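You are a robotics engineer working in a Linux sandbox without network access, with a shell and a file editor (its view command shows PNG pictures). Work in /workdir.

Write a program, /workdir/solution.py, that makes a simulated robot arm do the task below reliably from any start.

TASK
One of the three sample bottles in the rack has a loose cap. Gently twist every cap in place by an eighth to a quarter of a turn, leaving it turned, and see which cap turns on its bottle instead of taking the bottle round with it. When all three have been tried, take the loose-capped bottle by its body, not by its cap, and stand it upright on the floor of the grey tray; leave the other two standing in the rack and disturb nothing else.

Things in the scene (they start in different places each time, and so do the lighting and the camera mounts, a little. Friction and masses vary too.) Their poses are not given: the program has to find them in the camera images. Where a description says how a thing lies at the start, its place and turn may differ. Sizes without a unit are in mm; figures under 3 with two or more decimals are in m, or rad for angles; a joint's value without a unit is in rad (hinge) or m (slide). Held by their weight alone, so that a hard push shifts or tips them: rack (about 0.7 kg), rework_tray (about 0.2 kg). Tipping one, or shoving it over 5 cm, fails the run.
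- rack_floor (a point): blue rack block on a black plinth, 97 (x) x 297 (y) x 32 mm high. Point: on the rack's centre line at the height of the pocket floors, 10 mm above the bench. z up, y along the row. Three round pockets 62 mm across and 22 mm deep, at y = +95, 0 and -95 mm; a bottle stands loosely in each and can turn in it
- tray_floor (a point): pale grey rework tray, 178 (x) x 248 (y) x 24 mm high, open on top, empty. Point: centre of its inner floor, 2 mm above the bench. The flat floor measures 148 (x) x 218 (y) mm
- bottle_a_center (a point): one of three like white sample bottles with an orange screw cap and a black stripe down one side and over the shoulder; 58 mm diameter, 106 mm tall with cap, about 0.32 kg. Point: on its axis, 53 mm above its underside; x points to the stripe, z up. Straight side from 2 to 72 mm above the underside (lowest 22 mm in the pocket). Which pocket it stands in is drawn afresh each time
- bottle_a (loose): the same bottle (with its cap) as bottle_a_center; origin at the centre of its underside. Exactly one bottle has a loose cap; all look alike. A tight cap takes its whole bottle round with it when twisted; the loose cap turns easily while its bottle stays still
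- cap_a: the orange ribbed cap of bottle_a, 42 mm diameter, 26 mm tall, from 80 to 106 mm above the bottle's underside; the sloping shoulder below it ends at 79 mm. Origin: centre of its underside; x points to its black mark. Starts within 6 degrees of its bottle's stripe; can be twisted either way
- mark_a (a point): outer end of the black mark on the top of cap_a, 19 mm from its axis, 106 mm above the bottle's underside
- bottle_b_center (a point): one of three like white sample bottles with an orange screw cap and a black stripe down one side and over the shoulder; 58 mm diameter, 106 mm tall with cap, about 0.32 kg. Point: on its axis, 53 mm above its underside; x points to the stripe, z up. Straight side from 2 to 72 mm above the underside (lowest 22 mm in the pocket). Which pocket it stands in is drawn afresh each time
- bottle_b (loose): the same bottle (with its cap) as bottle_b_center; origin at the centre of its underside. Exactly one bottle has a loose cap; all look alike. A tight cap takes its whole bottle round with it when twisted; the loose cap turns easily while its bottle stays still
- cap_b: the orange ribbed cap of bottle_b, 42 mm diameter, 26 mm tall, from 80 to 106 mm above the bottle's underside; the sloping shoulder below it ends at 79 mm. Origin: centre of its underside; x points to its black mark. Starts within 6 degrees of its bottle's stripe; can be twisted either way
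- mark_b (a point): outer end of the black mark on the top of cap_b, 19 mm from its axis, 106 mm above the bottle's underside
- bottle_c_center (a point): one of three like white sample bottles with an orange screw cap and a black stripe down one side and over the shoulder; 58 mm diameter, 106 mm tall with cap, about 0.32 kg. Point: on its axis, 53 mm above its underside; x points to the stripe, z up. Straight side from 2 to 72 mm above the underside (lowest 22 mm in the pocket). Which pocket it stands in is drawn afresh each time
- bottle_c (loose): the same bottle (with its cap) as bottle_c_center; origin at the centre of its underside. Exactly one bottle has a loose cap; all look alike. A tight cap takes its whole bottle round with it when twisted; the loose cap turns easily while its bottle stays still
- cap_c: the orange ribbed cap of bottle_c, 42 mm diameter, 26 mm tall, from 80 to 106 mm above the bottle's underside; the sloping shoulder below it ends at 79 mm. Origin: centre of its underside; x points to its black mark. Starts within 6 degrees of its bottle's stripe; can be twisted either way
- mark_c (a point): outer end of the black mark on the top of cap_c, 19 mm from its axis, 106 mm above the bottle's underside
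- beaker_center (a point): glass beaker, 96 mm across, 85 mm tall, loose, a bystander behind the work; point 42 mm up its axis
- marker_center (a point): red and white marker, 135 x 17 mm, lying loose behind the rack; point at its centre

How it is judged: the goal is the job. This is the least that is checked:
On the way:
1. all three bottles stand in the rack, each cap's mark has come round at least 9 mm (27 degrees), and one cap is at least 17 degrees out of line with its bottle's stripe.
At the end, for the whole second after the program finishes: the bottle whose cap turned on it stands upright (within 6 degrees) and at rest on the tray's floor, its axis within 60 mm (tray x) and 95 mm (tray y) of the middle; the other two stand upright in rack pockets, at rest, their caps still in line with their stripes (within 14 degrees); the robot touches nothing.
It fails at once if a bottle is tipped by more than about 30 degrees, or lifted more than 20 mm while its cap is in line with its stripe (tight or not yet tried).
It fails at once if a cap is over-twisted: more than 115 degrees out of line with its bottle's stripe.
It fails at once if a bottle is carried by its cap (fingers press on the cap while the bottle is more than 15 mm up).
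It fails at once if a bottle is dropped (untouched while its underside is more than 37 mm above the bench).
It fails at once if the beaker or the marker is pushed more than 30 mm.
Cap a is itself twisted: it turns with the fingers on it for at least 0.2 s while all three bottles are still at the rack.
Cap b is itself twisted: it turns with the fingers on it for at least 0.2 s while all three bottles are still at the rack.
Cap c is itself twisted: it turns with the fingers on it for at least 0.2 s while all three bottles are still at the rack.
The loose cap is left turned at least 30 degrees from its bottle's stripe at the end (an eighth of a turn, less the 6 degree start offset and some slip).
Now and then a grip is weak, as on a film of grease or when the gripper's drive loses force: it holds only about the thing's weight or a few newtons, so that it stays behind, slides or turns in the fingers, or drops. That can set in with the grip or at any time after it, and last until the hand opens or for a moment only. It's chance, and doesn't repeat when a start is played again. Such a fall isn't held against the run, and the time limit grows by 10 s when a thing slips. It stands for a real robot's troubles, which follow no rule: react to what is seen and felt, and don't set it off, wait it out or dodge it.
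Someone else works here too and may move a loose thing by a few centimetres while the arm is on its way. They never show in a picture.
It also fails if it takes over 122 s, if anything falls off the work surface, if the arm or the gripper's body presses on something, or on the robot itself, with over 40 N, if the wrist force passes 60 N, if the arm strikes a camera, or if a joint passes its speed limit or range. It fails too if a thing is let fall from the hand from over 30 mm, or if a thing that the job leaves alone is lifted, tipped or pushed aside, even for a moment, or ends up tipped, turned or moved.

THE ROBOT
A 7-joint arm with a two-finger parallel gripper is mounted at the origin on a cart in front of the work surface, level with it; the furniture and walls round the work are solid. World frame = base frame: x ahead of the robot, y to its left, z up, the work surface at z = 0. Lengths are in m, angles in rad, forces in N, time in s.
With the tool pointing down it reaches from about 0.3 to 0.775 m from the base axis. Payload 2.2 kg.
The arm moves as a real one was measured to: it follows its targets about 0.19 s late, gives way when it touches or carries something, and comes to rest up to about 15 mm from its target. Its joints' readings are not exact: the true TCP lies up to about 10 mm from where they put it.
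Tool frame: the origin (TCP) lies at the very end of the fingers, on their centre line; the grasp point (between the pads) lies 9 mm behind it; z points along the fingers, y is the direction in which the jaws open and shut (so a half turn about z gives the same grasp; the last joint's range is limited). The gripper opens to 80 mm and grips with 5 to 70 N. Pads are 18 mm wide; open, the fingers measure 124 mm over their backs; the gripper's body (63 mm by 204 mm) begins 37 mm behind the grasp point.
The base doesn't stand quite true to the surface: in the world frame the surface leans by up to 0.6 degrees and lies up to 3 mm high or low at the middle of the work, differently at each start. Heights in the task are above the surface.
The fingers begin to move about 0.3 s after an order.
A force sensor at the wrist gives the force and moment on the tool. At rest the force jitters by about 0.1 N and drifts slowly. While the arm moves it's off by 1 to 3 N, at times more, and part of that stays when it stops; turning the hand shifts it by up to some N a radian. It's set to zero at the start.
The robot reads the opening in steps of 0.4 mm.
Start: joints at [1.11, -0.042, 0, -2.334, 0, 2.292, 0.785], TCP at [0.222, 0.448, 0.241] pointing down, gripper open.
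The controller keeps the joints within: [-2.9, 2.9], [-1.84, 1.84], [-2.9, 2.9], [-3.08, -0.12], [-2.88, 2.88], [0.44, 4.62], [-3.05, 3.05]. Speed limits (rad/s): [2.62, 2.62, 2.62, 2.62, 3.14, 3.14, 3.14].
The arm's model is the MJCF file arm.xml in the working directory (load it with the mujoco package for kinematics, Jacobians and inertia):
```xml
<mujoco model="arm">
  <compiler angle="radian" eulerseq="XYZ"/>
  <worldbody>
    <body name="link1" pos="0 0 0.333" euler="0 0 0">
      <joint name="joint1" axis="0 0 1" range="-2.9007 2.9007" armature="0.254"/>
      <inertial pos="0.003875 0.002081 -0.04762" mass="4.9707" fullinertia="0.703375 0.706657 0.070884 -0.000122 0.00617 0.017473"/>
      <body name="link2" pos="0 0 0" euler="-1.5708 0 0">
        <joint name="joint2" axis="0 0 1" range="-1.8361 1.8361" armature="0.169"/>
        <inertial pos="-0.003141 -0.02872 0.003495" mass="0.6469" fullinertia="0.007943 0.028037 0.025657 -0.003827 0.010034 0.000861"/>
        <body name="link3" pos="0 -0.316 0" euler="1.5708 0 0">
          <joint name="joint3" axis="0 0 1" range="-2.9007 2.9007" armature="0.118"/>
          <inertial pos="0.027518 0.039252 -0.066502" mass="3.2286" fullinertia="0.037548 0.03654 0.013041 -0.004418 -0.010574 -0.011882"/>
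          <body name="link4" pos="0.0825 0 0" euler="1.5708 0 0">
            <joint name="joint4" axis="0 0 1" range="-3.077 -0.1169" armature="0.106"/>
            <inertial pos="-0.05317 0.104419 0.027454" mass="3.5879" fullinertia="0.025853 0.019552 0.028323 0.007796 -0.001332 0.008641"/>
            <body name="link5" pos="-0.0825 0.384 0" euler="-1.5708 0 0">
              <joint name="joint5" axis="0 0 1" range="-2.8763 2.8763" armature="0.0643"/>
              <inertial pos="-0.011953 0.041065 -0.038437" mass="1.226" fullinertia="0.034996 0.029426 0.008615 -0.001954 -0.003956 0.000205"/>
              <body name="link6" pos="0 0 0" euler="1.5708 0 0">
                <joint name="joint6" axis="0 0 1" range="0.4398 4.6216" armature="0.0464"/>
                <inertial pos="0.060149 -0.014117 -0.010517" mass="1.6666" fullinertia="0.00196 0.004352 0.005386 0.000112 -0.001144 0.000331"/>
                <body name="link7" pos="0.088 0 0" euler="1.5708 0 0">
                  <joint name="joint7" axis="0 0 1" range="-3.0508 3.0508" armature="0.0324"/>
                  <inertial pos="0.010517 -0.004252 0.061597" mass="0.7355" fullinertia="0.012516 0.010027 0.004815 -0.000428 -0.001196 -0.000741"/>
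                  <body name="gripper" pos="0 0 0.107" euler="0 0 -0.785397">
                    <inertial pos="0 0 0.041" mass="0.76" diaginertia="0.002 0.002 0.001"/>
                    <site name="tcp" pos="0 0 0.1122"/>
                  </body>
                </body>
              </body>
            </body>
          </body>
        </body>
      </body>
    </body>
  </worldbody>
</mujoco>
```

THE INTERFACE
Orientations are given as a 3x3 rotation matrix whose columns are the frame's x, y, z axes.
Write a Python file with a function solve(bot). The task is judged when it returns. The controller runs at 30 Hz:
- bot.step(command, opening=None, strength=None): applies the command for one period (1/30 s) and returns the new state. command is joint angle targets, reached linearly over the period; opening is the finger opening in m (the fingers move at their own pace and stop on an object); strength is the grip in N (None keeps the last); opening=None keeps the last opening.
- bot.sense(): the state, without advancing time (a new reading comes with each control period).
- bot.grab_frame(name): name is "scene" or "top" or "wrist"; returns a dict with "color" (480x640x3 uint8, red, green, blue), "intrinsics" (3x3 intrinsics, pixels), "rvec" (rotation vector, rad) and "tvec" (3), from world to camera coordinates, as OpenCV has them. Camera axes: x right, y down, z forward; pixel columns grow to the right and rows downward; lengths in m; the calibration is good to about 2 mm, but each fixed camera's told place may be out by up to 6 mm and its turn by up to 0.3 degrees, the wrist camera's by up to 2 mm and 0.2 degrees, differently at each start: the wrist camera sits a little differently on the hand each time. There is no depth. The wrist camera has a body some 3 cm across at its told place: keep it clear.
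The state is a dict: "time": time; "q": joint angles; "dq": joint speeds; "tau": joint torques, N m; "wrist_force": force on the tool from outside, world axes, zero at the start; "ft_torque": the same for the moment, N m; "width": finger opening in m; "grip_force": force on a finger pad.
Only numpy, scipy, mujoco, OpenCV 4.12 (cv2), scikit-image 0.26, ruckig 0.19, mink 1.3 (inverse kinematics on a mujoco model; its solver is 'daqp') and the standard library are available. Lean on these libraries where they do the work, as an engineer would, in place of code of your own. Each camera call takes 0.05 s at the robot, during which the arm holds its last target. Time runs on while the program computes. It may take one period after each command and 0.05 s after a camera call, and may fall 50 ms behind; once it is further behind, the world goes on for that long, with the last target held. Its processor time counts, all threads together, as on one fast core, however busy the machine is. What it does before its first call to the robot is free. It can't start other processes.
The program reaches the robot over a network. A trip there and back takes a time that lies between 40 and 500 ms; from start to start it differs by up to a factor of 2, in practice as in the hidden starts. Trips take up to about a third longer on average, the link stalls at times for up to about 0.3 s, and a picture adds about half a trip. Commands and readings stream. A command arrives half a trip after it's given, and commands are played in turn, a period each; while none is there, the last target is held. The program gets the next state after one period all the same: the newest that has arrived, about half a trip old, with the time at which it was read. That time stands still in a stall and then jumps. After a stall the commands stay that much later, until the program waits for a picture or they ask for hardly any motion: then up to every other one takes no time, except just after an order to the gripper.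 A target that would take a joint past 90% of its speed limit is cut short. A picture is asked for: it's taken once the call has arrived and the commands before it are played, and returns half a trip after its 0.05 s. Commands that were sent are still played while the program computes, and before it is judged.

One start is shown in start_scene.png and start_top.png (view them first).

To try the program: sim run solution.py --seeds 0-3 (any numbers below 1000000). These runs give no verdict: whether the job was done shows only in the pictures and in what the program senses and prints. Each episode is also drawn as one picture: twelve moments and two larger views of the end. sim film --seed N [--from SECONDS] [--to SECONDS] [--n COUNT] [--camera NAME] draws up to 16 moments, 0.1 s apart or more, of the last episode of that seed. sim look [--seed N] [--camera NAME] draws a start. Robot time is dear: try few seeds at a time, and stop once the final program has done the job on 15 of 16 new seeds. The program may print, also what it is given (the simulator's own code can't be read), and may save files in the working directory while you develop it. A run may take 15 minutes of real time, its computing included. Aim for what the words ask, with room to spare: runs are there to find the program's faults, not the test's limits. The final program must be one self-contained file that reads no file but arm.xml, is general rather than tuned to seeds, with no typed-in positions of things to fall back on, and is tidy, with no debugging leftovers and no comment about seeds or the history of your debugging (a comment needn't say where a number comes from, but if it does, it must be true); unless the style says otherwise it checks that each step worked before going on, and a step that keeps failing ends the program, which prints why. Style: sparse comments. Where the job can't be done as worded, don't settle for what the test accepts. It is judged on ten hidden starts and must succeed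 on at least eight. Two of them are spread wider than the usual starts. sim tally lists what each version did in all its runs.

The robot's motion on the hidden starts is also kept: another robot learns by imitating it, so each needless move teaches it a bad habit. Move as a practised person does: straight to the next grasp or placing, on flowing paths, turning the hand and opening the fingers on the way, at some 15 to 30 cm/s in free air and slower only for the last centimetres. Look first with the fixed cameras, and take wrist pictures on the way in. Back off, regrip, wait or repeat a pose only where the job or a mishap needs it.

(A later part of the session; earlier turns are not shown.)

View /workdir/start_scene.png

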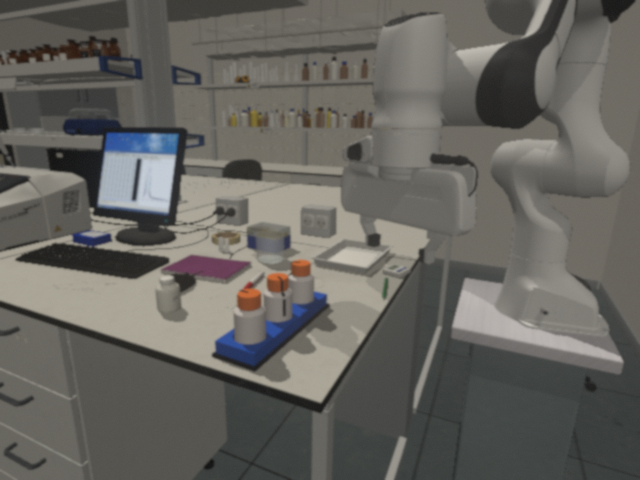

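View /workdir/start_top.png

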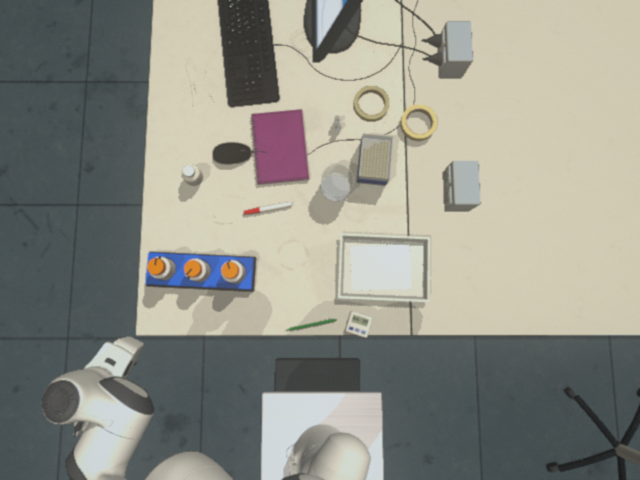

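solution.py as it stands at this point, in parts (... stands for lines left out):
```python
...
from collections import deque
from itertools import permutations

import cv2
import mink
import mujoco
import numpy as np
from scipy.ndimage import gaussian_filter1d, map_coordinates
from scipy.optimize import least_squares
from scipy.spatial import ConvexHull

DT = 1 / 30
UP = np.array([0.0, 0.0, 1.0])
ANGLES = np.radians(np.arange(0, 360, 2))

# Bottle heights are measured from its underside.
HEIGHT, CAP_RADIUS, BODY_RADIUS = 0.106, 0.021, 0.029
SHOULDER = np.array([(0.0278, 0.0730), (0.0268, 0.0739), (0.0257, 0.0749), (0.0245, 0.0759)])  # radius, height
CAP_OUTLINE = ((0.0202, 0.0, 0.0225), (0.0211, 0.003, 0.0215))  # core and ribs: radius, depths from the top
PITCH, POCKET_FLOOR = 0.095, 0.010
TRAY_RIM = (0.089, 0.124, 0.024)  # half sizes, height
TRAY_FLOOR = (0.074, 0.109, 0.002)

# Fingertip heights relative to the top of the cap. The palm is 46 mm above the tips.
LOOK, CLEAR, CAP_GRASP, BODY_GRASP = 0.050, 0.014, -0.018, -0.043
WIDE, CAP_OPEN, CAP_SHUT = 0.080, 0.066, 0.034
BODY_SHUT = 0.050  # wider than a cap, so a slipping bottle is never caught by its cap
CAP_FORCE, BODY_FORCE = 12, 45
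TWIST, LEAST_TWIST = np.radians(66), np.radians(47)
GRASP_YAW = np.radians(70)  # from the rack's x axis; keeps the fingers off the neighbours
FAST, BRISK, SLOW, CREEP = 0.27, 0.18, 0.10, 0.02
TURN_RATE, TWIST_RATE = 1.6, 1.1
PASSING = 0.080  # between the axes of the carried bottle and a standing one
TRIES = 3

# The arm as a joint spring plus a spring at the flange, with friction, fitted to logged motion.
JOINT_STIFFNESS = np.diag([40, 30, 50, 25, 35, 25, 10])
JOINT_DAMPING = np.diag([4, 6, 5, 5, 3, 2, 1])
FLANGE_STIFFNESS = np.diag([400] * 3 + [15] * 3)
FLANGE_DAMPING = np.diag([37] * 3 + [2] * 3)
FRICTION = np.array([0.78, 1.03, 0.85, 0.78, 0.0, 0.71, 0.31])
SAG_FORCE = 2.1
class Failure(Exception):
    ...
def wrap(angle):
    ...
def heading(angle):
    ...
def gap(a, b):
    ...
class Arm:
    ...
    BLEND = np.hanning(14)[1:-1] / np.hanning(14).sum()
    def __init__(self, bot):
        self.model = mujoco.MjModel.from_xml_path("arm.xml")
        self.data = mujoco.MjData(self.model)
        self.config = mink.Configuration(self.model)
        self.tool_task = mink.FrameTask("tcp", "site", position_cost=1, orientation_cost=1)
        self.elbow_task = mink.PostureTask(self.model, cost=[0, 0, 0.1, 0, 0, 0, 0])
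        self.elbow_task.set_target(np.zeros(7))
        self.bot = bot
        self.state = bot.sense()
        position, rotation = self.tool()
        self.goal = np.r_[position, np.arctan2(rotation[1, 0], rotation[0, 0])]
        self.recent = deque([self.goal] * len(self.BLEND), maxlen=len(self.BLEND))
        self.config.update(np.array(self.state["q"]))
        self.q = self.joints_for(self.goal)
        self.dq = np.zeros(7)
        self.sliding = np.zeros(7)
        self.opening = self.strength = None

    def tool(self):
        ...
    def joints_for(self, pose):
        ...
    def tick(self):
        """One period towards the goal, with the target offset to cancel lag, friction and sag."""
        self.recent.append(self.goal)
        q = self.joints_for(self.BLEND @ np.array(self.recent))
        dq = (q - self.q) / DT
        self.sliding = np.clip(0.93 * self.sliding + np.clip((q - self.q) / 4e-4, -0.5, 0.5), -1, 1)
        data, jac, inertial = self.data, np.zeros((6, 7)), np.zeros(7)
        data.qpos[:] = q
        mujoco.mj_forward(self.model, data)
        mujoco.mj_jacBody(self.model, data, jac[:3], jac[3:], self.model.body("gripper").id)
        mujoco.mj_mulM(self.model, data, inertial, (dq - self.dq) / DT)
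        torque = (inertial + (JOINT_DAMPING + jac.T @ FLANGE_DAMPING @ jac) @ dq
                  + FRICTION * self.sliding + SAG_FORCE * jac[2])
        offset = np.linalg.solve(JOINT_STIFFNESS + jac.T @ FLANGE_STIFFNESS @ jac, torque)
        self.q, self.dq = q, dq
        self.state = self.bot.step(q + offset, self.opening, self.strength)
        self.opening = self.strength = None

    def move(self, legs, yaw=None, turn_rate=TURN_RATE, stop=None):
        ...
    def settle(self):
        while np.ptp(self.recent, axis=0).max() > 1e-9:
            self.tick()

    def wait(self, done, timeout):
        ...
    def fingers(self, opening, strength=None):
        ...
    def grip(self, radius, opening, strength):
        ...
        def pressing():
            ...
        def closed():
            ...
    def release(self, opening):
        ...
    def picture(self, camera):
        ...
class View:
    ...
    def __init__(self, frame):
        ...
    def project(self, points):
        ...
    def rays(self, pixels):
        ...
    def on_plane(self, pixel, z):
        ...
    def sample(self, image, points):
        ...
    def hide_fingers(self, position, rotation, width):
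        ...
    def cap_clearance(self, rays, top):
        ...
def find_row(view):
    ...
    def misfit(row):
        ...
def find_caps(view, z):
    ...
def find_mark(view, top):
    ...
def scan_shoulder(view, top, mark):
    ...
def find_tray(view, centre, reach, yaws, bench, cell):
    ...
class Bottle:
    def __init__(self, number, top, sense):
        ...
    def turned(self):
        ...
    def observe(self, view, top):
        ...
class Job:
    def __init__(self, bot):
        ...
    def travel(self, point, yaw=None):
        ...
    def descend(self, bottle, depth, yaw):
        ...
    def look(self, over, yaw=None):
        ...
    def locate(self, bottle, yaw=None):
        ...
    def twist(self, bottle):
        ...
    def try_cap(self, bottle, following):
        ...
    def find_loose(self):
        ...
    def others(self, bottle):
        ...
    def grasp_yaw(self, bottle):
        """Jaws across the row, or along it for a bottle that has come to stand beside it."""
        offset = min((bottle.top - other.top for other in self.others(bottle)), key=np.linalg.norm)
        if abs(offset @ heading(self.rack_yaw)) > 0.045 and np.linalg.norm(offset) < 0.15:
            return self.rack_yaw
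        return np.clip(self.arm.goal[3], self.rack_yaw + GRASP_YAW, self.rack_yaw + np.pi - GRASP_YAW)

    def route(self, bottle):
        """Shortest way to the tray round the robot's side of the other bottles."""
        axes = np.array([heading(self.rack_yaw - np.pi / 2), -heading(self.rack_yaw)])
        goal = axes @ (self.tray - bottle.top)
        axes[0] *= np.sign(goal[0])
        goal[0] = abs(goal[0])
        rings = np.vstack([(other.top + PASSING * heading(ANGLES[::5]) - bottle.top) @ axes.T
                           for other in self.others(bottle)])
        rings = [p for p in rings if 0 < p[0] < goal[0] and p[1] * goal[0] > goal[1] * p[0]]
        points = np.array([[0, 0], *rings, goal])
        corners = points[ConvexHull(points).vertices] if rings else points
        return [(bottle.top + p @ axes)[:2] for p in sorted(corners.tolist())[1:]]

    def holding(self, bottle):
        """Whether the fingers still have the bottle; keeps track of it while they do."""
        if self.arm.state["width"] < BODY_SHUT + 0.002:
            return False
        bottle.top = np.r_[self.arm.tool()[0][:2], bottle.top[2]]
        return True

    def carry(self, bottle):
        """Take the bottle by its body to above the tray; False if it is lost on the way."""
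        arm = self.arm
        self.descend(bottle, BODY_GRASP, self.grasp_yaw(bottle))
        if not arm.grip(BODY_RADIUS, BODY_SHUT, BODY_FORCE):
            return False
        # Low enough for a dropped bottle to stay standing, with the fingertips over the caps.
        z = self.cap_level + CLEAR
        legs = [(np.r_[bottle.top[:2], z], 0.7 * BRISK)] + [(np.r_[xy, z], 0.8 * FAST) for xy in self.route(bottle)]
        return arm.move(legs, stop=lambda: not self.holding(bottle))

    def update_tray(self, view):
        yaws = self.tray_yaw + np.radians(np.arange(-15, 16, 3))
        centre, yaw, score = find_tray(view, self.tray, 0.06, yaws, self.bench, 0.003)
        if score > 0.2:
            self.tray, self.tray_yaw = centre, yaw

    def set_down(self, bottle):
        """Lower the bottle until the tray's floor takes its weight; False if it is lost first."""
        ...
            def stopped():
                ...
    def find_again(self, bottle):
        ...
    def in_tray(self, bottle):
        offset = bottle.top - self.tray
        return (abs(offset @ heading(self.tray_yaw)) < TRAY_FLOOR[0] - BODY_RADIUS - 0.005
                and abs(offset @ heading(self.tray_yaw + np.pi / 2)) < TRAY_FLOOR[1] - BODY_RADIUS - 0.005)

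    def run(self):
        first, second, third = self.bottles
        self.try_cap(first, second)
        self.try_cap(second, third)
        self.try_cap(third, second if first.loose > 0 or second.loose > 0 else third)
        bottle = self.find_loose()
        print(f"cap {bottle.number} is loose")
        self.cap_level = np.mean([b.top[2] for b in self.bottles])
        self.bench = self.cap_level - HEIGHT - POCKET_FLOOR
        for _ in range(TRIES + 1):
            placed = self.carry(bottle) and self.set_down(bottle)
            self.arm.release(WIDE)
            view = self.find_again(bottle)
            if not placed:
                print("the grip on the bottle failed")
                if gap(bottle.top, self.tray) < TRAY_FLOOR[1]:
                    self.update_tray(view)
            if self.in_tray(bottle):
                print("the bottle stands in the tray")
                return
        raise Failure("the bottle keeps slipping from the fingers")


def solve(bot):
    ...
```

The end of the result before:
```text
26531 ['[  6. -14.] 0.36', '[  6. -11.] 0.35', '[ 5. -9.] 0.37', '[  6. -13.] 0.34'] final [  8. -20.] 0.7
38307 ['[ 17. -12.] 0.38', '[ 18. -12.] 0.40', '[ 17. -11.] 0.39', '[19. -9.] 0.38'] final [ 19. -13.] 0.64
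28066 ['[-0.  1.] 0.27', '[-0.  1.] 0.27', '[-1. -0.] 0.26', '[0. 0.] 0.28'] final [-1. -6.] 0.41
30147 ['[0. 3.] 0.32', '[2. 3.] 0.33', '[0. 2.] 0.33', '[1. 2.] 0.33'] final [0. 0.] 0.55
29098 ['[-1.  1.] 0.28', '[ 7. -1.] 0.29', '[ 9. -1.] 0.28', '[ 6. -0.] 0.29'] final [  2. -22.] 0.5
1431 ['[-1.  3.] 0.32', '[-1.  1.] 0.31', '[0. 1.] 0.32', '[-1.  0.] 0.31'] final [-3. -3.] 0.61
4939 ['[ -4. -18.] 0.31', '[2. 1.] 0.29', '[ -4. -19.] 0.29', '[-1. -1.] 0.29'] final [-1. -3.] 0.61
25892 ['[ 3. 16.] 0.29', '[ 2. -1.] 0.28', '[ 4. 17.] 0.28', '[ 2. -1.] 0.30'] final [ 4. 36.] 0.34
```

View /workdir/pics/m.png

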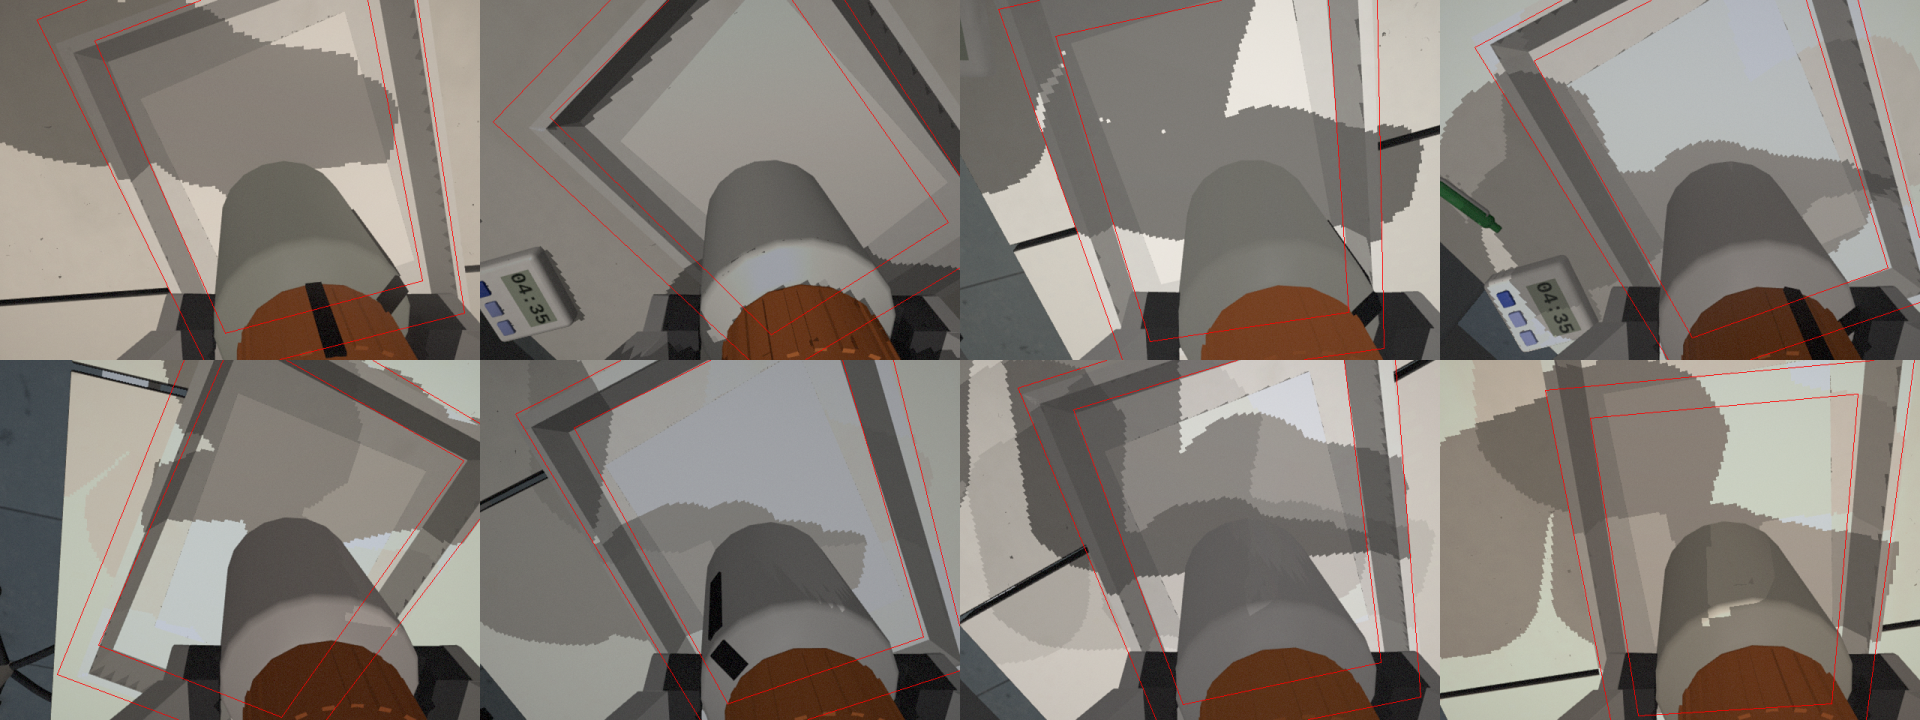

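```bash
cd /workdir; python - <<'E'
s=open('solution.py').read()
def rep(a,b):
    global s
    assert a in s,a
    s=s.replace(a,b)
rep('''        q = self.joints_for(self.BLEND @ np.array(self.recent))
        dq = (q - self.q) / DT
        self.sliding = np.clip(0.93 * self.sliding + np.clip((q - self.q) / 4e-4, -0.5, 0.5), -1, 1)
''','''        self.joints.append(self.joints_for(self.BLEND @ np.array(self.recent)))
        before, q, after = self.joints
        dq, ddq = (after - before) / (2 * DT), (after - 2 * q + before) / DT ** 2
        self.sliding = np.clip(0.93 * self.sliding + np.clip((after - q) / 4e-4, -0.5, 0.5), -1, 1)
''')
rep('(dq - self.dq) / DT)','ddq)')
rep('        self.q, self.dq = q, dq\n','')
rep('''        self.q = self.joints_for(self.goal)
        self.dq = np.zeros(7)
''','''        self.joints = deque([self.joints_for(self.goal)] * 3, maxlen=3)
''')
rep('''.max() > 1e-9:
            self.tick()
''','''.max() > 1e-9 or np.ptp(self.joints, axis=0).max() > 1e-4:
            self.tick()
''')
rep('''    def update_tray(self, view):
''','''    def update_tray(self, view):
        """Follow the tray if it has been moved: across only, as its ends are hidden and far off."""
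''')
rep('''        if score > 0.2:
            self.tray, self.tray_yaw = centre, yaw
''','''        if score > 0.18:
            self.tray = self.tray + (centre - self.tray) @ heading(yaw) * heading(yaw)
            self.tray_yaw = yaw
''')
rep('TRAY_FLOOR[1] - BODY_RADIUS - 0.005','TRAY_FLOOR[1] - BODY_RADIUS - 0.025')
rep('''            self.tray, self.tray_yaw = centre, yaw''' if False else '''        self.bench = self.cap_level - HEIGHT - POCKET_FLOOR
''','''        self.bench = self.cap_level - HEIGHT - POCKET_FLOOR
''')
open('solution.py','w').write(s)
r=open('rec.py').read().replace('self.q,','self.joints[1],')
open('rec.py','w').write(r)
E
cat > drop.py <<'E'

_carry=Job.carry;_st={'n':None,'done':False}
def _c(self,b):
    if not _st['done']:_st['b']=b;_st['p']=b.top.copy();_st['n']=-1
    return _carry(self,b)
Job.carry=_c
_t2=Arm.tick
def _t3(self):
    if _st['n']==-1 and self.state['width']<.06 and gap(self.goal[:3],_st['p'])>DROP_AT:_st['n']=0;self.opening=.064;_st['done']=True
    elif _st['n'] is not None and _st['n']>=0:
        _st['n']+=1
        if _st['n']==7:self.opening=BODY_SHUT;_st['n']=None
    _t2(self)
Arm.tick=_t3
E
(cat solution.py rec.py drop.py; echo DROP_AT=0.07) > dev2.py; sim run dev2.py --seeds 5; (cat solution.py rec.py drop.py; echo DROP_AT=0.12) > dev2.py; sim run dev2.py --seeds 7;  (cat solution.py rec.py drop.py; echo DROP_AT=0.2) > dev2.py; sim run dev2.py --seeds 1
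```

```text
seed 5: ran (25.83 s, 0.13 s of it while the program computed)
  peaks (forces smoothed over 0.04 s; joint_speed as a share of its limit): {'wrist_N': 4.41, 'joint_speed': 0.47}
  printed:
          tray [ 433. -322.    2.] [-111. -323.] -14 0.79
      2.1 look       err[-0.9 -1.4  0.1] z166.0 F[ 2.  -0.5 -0.1] w65.9 g0 1:[454.1 418.6 121.7] m258 v0
      3.5 grip      True err[-0.5 -1.3  0.6] z103.7 F[ 2.  -0.6 -0.5] w41.7 g12 
      6.5 look       err[ 0.6  0.1 -0.8] z171.7 F[ 0.3 -0.1 -0.1] w65.9 g0 1:[451.2 418.1 120.9] m324 v0 | 2:[439.7 328.1 121.8] m194 v0
    cap 1 has turned 66 degrees
      8.0 grip      True err[-0.3 -0.6  0.4] z103.8 F[-0.1  0.3  0. ] w41.7 g12 
     10.9 look       err[-0.  -0.4 -1.1] z171.6 F[ 2.  -0.5  0.1] w65.9 g0 2:[439.8 325.7 120.1] m130 v0 | 3:[429.  231.4 119.4] m114 v0
    cap 2 has turned 64 degrees
     12.5 grip      True err[-0.8 -0.7 -0.3] z101.4 F[ 2.2 -0.2  0.2] w41.7 g12 
          stripe 180 7 mark 176
     15.3 look       err[ 0.9  0.3 -0.4] z169.4 F[-0.2 -0.1 -0.1] w79.9 g0 3:[426.6 230.  118.8] m176 v-2
    cap 3 has turned 62 degrees
          stripe 126 7 mark 126
     16.9 look       err[ 0.6 -0.9  0.1] z169.5 F[-1.3 -2.   0.1] w79.9 g0 2:[436.3 325.9 119.7] m126 v-2
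     18.1 look       err[ 0.2 -1.1  0.5] z168.7 F[-0.7 -1.1 -0.1] w79.9 g0 1:[450.3 417.9 121.3] m324 v0
    cap 1 is loose
     19.5 grip      True err[ 0.4 -1.1  1. ] z78.3 F[-0.2 -0.1 -0.4] w56.9 g45 
     21.3 carry     False err[  4.5 111.7   0.6] z135.7 F[-0.3 -0.5  1.7] w51.1 g0 
    stopped: the bottle is not standing where the hand last had it
    tag 29098
seed 5 drawn, picture: /workdir/pics/film_26_5.png
1 run
seed 7: ran (24.75 s, 0.13 s of it while the program computed)
  peaks (forces smoothed over 0.04 s; joint_speed as a share of its limit): {'wrist_N': 5.6, 'joint_speed': 0.34}
  printed:
          tray [ 499. -291.    2.] [ -31. -270.] -14 0.84
      2.4 look       err[-0.6 -1.  -0.3] z166.0 F[-0.4 -1.7 -0. ] w65.9 g0 1:[455.2 287.7 123.4] m6 v0
      3.8 grip      True err[-0.3 -0.7  0. ] z105.4 F[-1.1 -2.6  0.5] w41.7 g12 
          stripe 73 6 mark 72
      6.8 look       err[ 0.5  0.2 -0.6] z173.4 F[ 0.1  0.  -0. ] w65.9 g0 1:[452.  286.3 122.3] m72 v-2 | 2:[437.8 194.  123.4] m274 v0
    cap 1 has turned 66 degrees
      8.3 grip      True err[-0.  -0.2  0.1] z105.4 F[ 0.6 -0.1  1.6] w41.7 g12 
          stripe 268 7 mark 212
     11.4 look       err[-0.2  0.1 -0.8] z173.1 F[-0.2 -1.9 -0.1] w65.9 g0 2:[436.7 193.4 121.7] m212 v1 | 3:[422.2  99.7 121.1] m112 v0
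    cap 2 has turned 62 degrees
     13.0 grip      True err[-0.3 -0.1 -0.4] z103.1 F[-0.7 -2.   0.9] w41.7 g12 
          stripe 173 8 mark 176
     16.2 look       err[ 0.7 -0.5 -0.2] z171.4 F[-0.  -0.1 -0.2] w79.9 g0 2:[434. 193. 121.] m212 v1 | 3:[420.5  99.8 121.9] m176 v-2
    cap 3 has turned 64 degrees
    cap 2 is loose
     17.9 grip      True err[ 0.6 -0.8  0.3] z78.0 F[ 1.2 -1.4 -0.1] w56.5 g45 
     19.9 carry     False err[-46.9 115.8  -0.3] z135.1 F[-0.1  1.  -0.4] w51.5 g0 
    stopped: the bottle is not standing where the hand last had it
    tag 4939
seed 7 drawn, picture: /workdir/pics/film_27_7.png
1 run
seed 1: ran (24.75 s, 0.13 s of it while the program computed)
  peaks (forces smoothed over 0.04 s; joint_speed as a share of its limit): {'wrist_N': 5.03, 'joint_speed': 0.34}
  printed:
          tray [ 563. -175.    2.] [  44. -175.] 14 0.89
      2.5 look       err[-0.4 -0.7 -0.1] z166.0 F[-2.5 -0.4 -0.1] w65.9 g0 1:[475.9 240.2 119.9] m338 v0
      3.9 grip      True err[-0.1 -0.4  0.3] z101.9 F[-2.4 -0.1  1.5] w41.7 g12 
          stripe 46 7 mark 44
      7.0 look       err[ 0.7  0.2 -0.5] z169.9 F[ 0.8  1.1 -0.1] w65.9 g0 1:[473.  238.6 118.7] m44 v-1 | 2:[499.1 146.8 122.2] m358 v0
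    cap 1 has turned 66 degrees
      8.5 grip      True err[ 0.2 -0.1  0.5] z104.2 F[1.4 1.2 0.9] w41.7 g12 
          stripe 292 7 mark 296
     11.6 look       err[ 0.7  0.1 -0.6] z171.3 F[-2.2 -0.6 -0. ] w65.9 g0 2:[498.  146.9 119.5] m296 v-2 | 3:[524.8  57.  120.6] m24 v0
    cap 2 has turned 62 degrees
     13.1 grip      True err[ 0.3 -0.3  0.4] z102.6 F[-1.4 -1.4 -0.8] w41.7 g12 
          stripe 28 7 mark 90
          stripe 294 7 mark 298
     16.1 look       err[ 1.2 -0.5 -0.5] z170.6 F[ 0.8  0.8 -0.3] w79.9 g0 2:[495.4 143.9 118.3] m298 v-4 | 3:[522.8  54.7 119.9] m90 v2
    cap 3 has turned 66 degrees
    cap 3 is loose
     17.6 grip      True err[ 0.7 -0.2  0.7] z76.9 F[1.6 0.1 1.5] w56.5 g45 
          tray [ 571. -195.    4.] [  8. -20.] 14 0.48
     20.0 set_down  False err[0.5 0.1 0.5] z132.2 F[ 0.8  0.9 -0.1] w50.3 g0 
     23.3 find_again  err[ 0.9 -0.5 -0.8] z258.2 F[ 0.9  0.9 -0. ] w79.9 g0 1:[471.1 235.8 116.5] m44 v-1 | 2:[495.4 143.9 118.3] m298 v-4 | 3:[ 553.5 -158.   114.6] m90 v2
    the grip on the bottle failed
          tray [ 570. -192.    4.] [  4. -17.] 14 0.71
    the bottle stands in the tray
    tag 26531
seed 1 drawn, picture: /workdir/pics/film_28_1.png
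1 run
```

```bash
cd /workdir; sim film --seed 5 --from 20.6 --to 22.1 --n 16 --camera wrist; sim film --seed 7 --from 19.3 --to 20.8 --n 16 --camera scene; python - <<'E'
import pickle,cv2,numpy as np
T=[]
for tag in (29098,4939,26531):
    L,F,J=pickle.load(open(f'd/run_{tag}.pkl','rb'));T.append(np.vstack([f[1]['color'][...,::-1] for f in F[-2:]]))
cv2.imwrite('pics/m.png',np.hstack(T))
E
```

View /workdir/pics/m.png

```text
picture: /workdir/pics/part_0_5.png
picture: /workdir/pics/part_1_7.png
```

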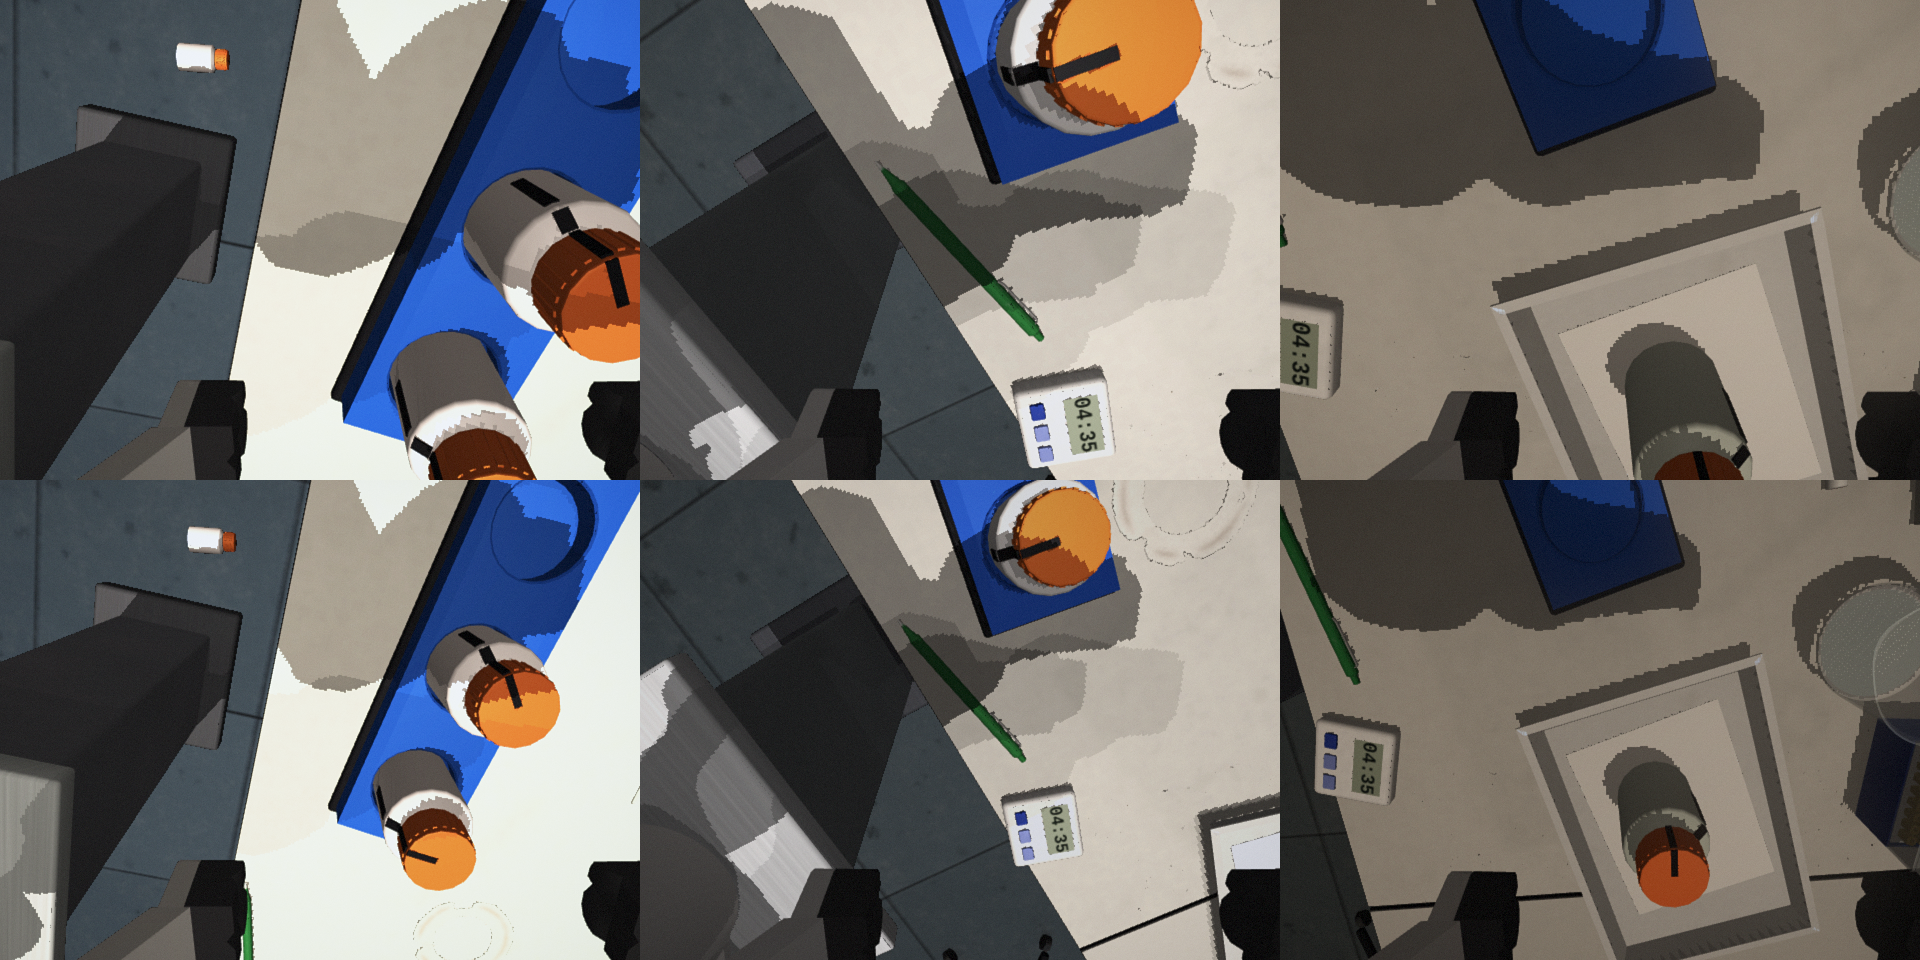

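View /workdir/pics/part_0_5.png

View /workdir/pics/part_1_7.png

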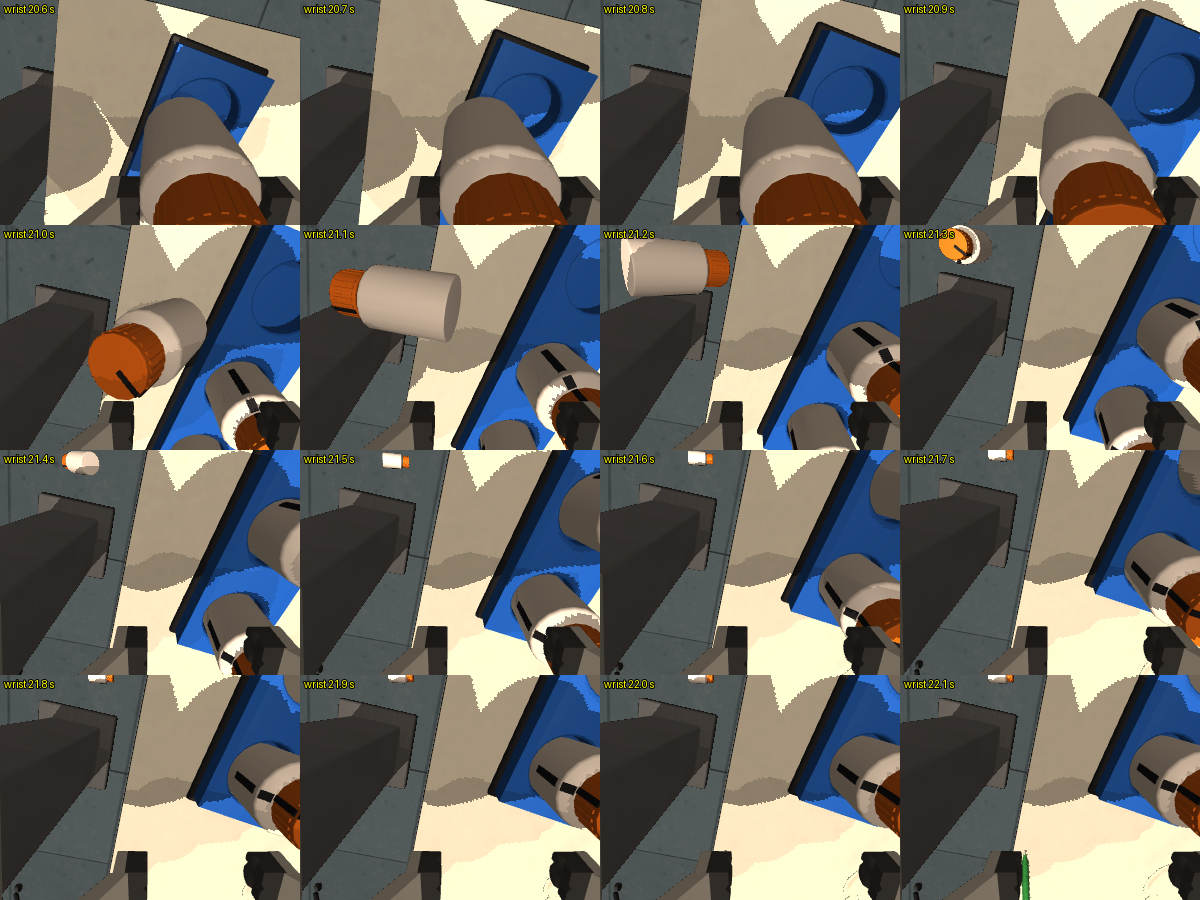

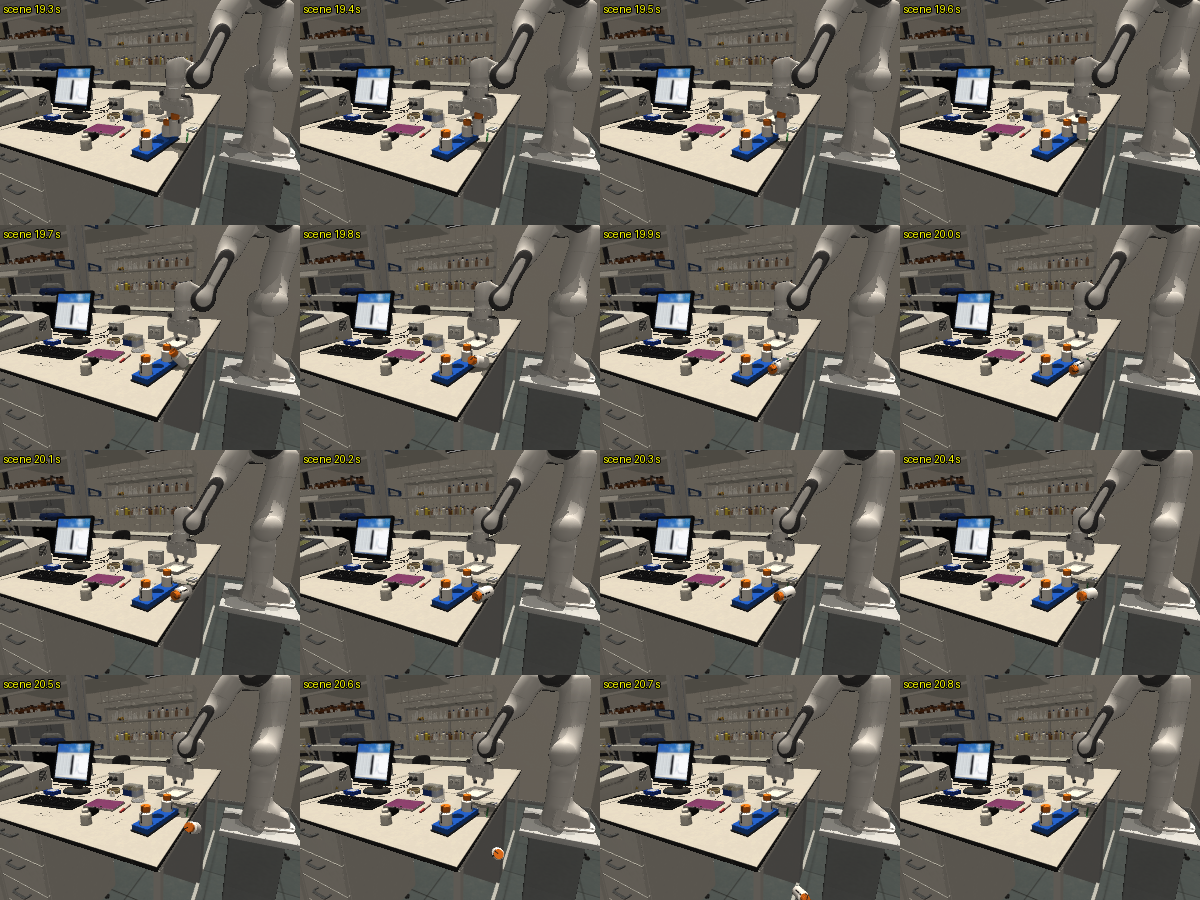

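```bash
cd /workdir; python - <<'E'
s=open('solution.py').read()
def rep(a,b):
    global s
    assert a in s,a
    s=s.replace(a,b)
a=s.index('    def route(');b=s.index('    def holding(')
s=s[:a]+'''    def route(self, bottle):
        """Straight to the tray, or beside the rack if another bottle is in the way."""
        others = self.others(bottle)
        line = np.linspace(bottle.top, self.tray, 50)
        if min(gap(point, other.top) for point in line for other in others) > 2 * BODY_RADIUS + 0.022:
            return [self.tray]
        across, along = heading(self.rack_yaw), heading(self.rack_yaw - np.pi / 2)
        along *= np.sign((self.tray - bottle.top) @ along)
        last = max((other.top for other in others), key=lambda top: top @ along)
        side = 1 if (bottle.top - last) @ across > 0.04 else -1
        # Leave the rack squarely: a bottle that slips over its edge would topple.
        beside = last + side * (RACK_HALF_WIDTH + BODY_RADIUS + 0.012) * across
        return [beside + ((bottle.top - last) @ along + 0.02) * along, beside + 0.06 * along, self.tray]

'''+s[b:]
rep('from scipy.spatial import ConvexHull\n','')
rep('PASSING = 0.080  # between the axes of the carried bottle and a standing one\n','')
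rep('PITCH, POCKET_FLOOR = 0.095, 0.010','PITCH, POCKET_FLOOR, RACK_HALF_WIDTH = 0.095, 0.010, 0.0485')
rep('''        legs = [(np.r_[bottle.top[:2], z], 0.7 * BRISK)] + [(np.r_[xy, z], 0.8 * FAST) for xy in self.route(bottle)]
        return arm.move(legs, stop=lambda: not self.holding(bottle))
''','''        legs = [(np.r_[bottle.top[:2], z], LIFT)] + [(np.r_[point[:2], z], FAST) for point in self.route(bottle)]

        def lost():
            return not self.holding(bottle)

        return arm.move(legs, stop=lost) and not arm.wait(lost, len(arm.BLEND) * DT)
''')
rep('FAST, BRISK, SLOW, CREEP = 0.27, 0.18, 0.10, 0.02','FAST, BRISK, LIFT, SLOW, CREEP = 0.26, 0.18, 0.13, 0.10, 0.02')
open('solution.py','w').write(s)
E
(cat solution.py rec.py drop.py; echo DROP_AT=0.14) > dev2.py; sim run dev2.py --seeds 7 | tail -n 16;  cat solution.py rec.py > dev.py; sim run dev.py --seeds 9-12
```

```text
    cap 2 has turned 62 degrees
     13.4 grip      True err[-0.3 -0.1 -0.4] z103.1 F[-0.6 -2.1  1.4] w41.7 g12 
          stripe 173 8 mark 176
     16.6 look       err[ 0.7 -0.5 -0.2] z171.4 F[ 0.  -0.1  0. ] w79.9 g0 2:[434. 193. 121.] m212 v1 | 3:[420.5  99.9 121.9] m176 v-2
    cap 3 has turned 64 degrees
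    cap 2 is loose
     18.2 grip      True err[ 0.6 -0.9  0.3] z78.0 F[ 1.1 -1.5 -0.2] w56.5 g45 
     18.9 carry     False err[ 69.2   3.9 -40.9] z135.2 F[-0.5  0.3  0.7] w51.5 g0 
     20.8 find_again  err[ 0.4 -0.  -0.3] z171.2 F[-0.1 -0.1  0.1] w79.9 g0 1:[449.6 285.8 120.6] m72 v-2 | 2:[435.1 194.7 122. ] m212 v1 | 3:[420.5  99.9 121.9] m176 v-2
    the grip on the bottle failed
     22.4 grip      True err[ 0.8 -0.9  0.4] z79.0 F[ 0.7 -1.6  1.6] w56.5 g45 
     24.5 carry     False err[-66.5 136.4   0.3] z135.2 F[-0.9 -0.4  0.8] w51.5 g0 
    stopped: the bottle is not standing where the hand last had it
    tag 4939
seed 7 drawn, picture: /workdir/pics/film_29_7.png
1 run
seed 9: ran (25.29 s, 0.17 s of it while the program computed)
  peaks (forces smoothed over 0.04 s; joint_speed as a share of its limit): {'wrist_N': 5.95, 'joint_speed': 0.34}; upsets: ['rework_tray was moved 22 mm at 19.9 s']
  printed:
          tray [ 429. -251.    2.] [-118. -272.] 14 0.95
      2.4 look       err[-0.3 -0.5 -0.3] z166.0 F[-1.4 -0.9 -0.2] w65.9 g0 1:[441.5 235.1 119.1] m162 v0
      3.7 grip      True err[-0.5 -0.6 -0. ] z101.1 F[-1.3 -0.9  0.8] w41.7 g12 
      6.6 look       err[ 0.5  0.3 -0.4] z169.1 F[ 0.2  0.7 -0.2] w65.9 g0 1:[440.1 233.  117.6] m224 v-1 | 2:[454.  141.5 120.5] m216 v0
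    cap 1 has turned 62 degrees
      8.1 grip      True err[ 0.1 -0.   0.2] z102.5 F[-0.6  0.4  0.9] w41.7 g12 
     10.9 look       err[ 0.2  0.2 -0.5] z169.8 F[-0.9 -1.4 -0.1] w65.9 g0 2:[452.9 140.3 118.4] m148 v0 | 3:[469.8  47.  119.8] m116 v0
    cap 2 has turned 68 degrees
     12.4 grip      True err[-0.3 -0.  -0.1] z101.8 F[-0.9 -1.1 -0.2] w41.7 g12 
          stripe 178 7 mark 180
     15.2 look       err[ 1.   0.1 -0.3] z169.8 F[ 0.2  0.4 -0. ] w79.9 g0 3:[469.2  45.6 118.6] m180 v-2
    cap 3 has turned 64 degrees
     16.3 look       err[ 0.6 -0.8 -0.3] z167.2 F[-0.1  0.3 -0. ] w79.9 g0 2:[452.4 140.7 118.6] m150 v1
    cap 2 is loose
     17.8 grip      True err[ 0.2 -0.8  0.2] z75.6 F[-0.4  0.4  0.3] w56.9 g45 
          tray [ 410. -274.    5.] [-19. -23.] 14 0.43
     22.0 set_down  True err[-1.   1.3  0. ] z70.0 F[-1.1  0.9  1.7] w56.9 g45 
     23.9 find_again  err[ 0.7 -0.4 -0.4] z168.6 F[ 0.   0.3 -0.2] w79.9 g0 1:[439.2 232.4 117.1] m224 v-1 | 2:[ 405.  -255.7  111.6] m150 v1 | 3:[469.3  47.4 120. ] m180 v-2
    the bottle stands in the tray
    tag 32337
seed 10: ran (26.27 s, 0.12 s of it while the program computed)
  peaks (forces smoothed over 0.04 s; joint_speed as a share of its limit): {'wrist_N': 7.39, 'joint_speed': 0.34}
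  printed:
          tray [ 476. -289.    2.] [ -61. -272.] 2 0.82
      3.0 look       err[-1.2 -1.5  0.4] z166.0 F[1.1 1.1 0.1] w65.9 g0 1:[609.7 373.2 122.8] m142 v0
      4.3 grip      True err[-1.  -1.3  0.8] z104.8 F[0.6 0.4 1.7] w41.7 g12 
      7.4 look       err[ 1.   0.1 -1.1] z172.8 F[-0.1  0.2  0.1] w65.9 g0 1:[606.2 371.5 121.7] m204 v-1 | 2:[587.2 281.4 123.7] m108 v0
    cap 1 has turned 62 degrees
      8.9 grip      True err[-0.3 -0.6  1. ] z105.7 F[ 0.1 -0.1  0.7] w41.7 g12 
          stripe 48 7 mark 44
     12.0 look       err[ 0.2 -0.1 -1.3] z173.2 F[ 1.2  1.1 -0.2] w65.9 g0 2:[586.6 281.3 121.4] m44 v-1 | 3:[569.2 188.7 122.4] m290 v0
    cap 2 has turned 64 degrees
     13.5 grip      True err[-1.1 -0.7  0.2] z104.4 F[1.3 0.7 1.2] w41.7 g12 
     16.5 look       err[ 1.1  0.  -0.7] z172.4 F[ 0.2  0.1 -0.1] w79.9 g0 3:[565.6 187.9 121. ] m356 v1
    cap 3 has turned 66 degrees
    cap 3 is loose
     18.1 grip      True err[ 0.4 -0.9  1.1] z78.0 F[ 0.6 -0.7  0.3] w56.5 g45 
          tray [ 479. -307.    6.] [  3. -18.] -1 0.39
     22.8 set_down  True err[-1.2  0.8  0. ] z70.0 F[-1.   0.9  3. ] w56.5 g45 
     24.8 find_again  err[ 0.8 -0.5 -0.5] z170.0 F[ 0.1  0.2 -0. ] w79.9 g0 1:[603.3 370.7 118.9] m204 v-1 | 2:[583.  280.4 120. ] m44 v-1 | 3:[ 476.6 -287.4  111.8] m356 v1
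    the bottle stands in the tray
    tag 16133
seed 11: ran (30.26 s, 0.15 s of it while the program computed)
  peaks (forces smoothed over 0.04 s; joint_speed as a share of its limit): {'wrist_N': 5.82, 'joint_speed': 0.34}
  printed:
          tray [ 560. -159.    2.] [   4. -165.] -2 0.88
      2.3 look       err[-0.8 -1.2 -0.1] z166.0 F[-1.   0.9  0.2] w65.9 g0 1:[494.  358.9 115.5] m348 v0
      3.6 grip      True err[-0.8 -1.1  0.5] z97.5 F[-0.9  1.5 -0.2] w41.7 g12 
          stripe 348 7 mark 54
      6.5 look       err[ 0.7 -0.1 -0.8] z165.5 F[-0.4  0.2 -0.1] w65.9 g0 1:[491.7 357.2 114.6] m54 v2 | 2:[468.  266.6 116.7] m94 v0
    cap 1 has turned 66 degrees
      8.0 grip      True err[-0.1 -0.6  0.6] z98.7 F[-0.6  0.5  0.4] w41.7 g12 
          stripe 23 6 mark 30
     10.8 look       err[-0.1 -0.3 -1.1] z166.2 F[-1.1  1.1 -0.1] w65.9 g0 2:[466.8 266.1 114.7] m30 v-1 | 3:[440.3 175.6 116.2] m214 v0
    cap 2 has turned 64 degrees
     12.3 grip      True err[-0.7 -0.5 -0.2] z98.2 F[-1.3  0.7  0.6] w41.7 g12 
          stripe 20 7 mark 28
     15.1 look       err[ 1.  -0.7 -0.8] z165.5 F[-0.2 -0.   0.1] w79.9 g0 2:[466.  264.9 114. ] m28 v-3 | 3:[439.2 175.  116.4] m278 v0
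    cap 3 has turned 64 degrees
          stripe 347 6 mark 54
     16.5 look       err[-0.  -1.2  0.4] z163.6 F[-0.5  0.1  0.1] w79.9 g0 1:[492.5 357.7 115.3] m54 v4
    cap 1 is loose
     17.9 grip      True err[-0.  -1.2  0.8] z72.3 F[ 0.  -0.   0.1] w56.9 g45 
     18.5 carry     False err[ 48.4  -3.1 -41.8] z130.4 F[ 0.3 -0.7 -0.4] w51.5 g0 
     20.2 find_again  err[-0.1 -0.7  0.4] z166.4 F[-0.2 -0.1 -0. ] w79.9 g0 1:[493.2 357.3 115.5] m54 v4 | 2:[468.4 266.7 115.7] m28 v-3 | 3:[441.7 176.8 118.1] m278 v0
    the grip on the bottle failed
     21.6 grip      True err[-0.1 -1.1  0.8] z72.5 F[-0.3  0.3 -0.1] w56.5 g45 
          tray [ 578. -163.    2.] [18. -5.] -5 0.41
     27.0 set_down  True err[-1.3  0.2  0. ] z67.7 F[-1.7  0.5  2.3] w56.5 g45 
     28.9 find_again  err[ 1.1 -0.3 -0.7] z166.4 F[-0.2 -0.1 -0. ] w79.9 g0 1:[ 576.8 -159.8  109.9] m54 v4 | 2:[468.4 266.7 115.7] m28 v-3 | 3:[441.7 176.8 118.1] m278 v0
    the bottle stands in the tray
    tag 17773
seed 12: ran (26.22 s, 0.17 s of it while the program computed)
  peaks (forces smoothed over 0.04 s; joint_speed as a share of its limit): {'wrist_N': 9.4, 'joint_speed': 0.34}
  printed:
          tray [490. -73.   2.] [-54. -70.] 10 0.77
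      2.6 look       err[-0.8 -1.2 -0.1] z166.0 F[0.1 1.1 0. ] w65.9 g0 1:[465.3 323.9 120.3] m216 v0
      4.1 grip      True err[-0.6 -0.8  0.1] z102.3 F[-0.4  0.3  1.1] w41.7 g12 
      7.3 look       err[ 0.5  0.1 -0.7] z170.3 F[-0.3  0.3  0.1] w65.9 g0 1:[462.2 322.7 119.1] m280 v0 | 2:[445.6 233.6 121.4] m324 v0
    cap 1 has turned 64 degrees
      8.9 grip      True err[-0.1 -0.2  0.4] z103.4 F[0.2 0.  1.1] w41.7 g12 
          stripe 267 6 mark 262
     12.2 look       err[-0.2 -0.1 -0.9] z170.8 F[ 0.3  1.2 -0.1] w65.9 g0 2:[444.5 232.4 119.5] m262 v-2 | 3:[426.8 138.1 120.4] m358 v0
    cap 2 has turned 62 degrees
     13.8 grip      True err[0.1 0.3 0.2] z102.4 F[-0.   0.5  1.6] w41.7 g12 
          stripe 2 7 mark 66
     17.1 look       err[ 0.8  0.5 -0.2] z170.4 F[-0.2  0.1 -0.1] w79.9 g0 3:[424.8 137.  119.6] m66 v2
    cap 3 has turned 68 degrees
    cap 3 is loose
     18.7 grip      True err[ 0.2 -0.3  0.1] z76.6 F[-0.6  0.2  1. ] w56.5 g45 
          tray [494. -88.   5.] [  3. -15.] 13 0.36
     22.5 set_down  True err[-0.6  0.1  0. ] z70.9 F[-1.8  0.7  2.9] w56.5 g45 
     24.8 find_again  err[ 1.  -0.1 -0.3] z168.5 F[-0.2  0.3  0.2] w79.9 g0 1:[460.3 320.2 117.4] m280 v0 | 2:[442.4 231.2 118.7] m262 v-2 | 3:[488.6 -72.4 113.4] m66 v2
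    the bottle stands in the tray
    tag 1638
seed 9 drawn, picture: /workdir/pics/film_33_9.png
seed 10 drawn, picture: /workdir/pics/film_33_10.png
seed 11 drawn, picture: /workdir/pics/film_33_11.png
seed 12 drawn, picture: /workdir/pics/film_33_12.png
4 run
```

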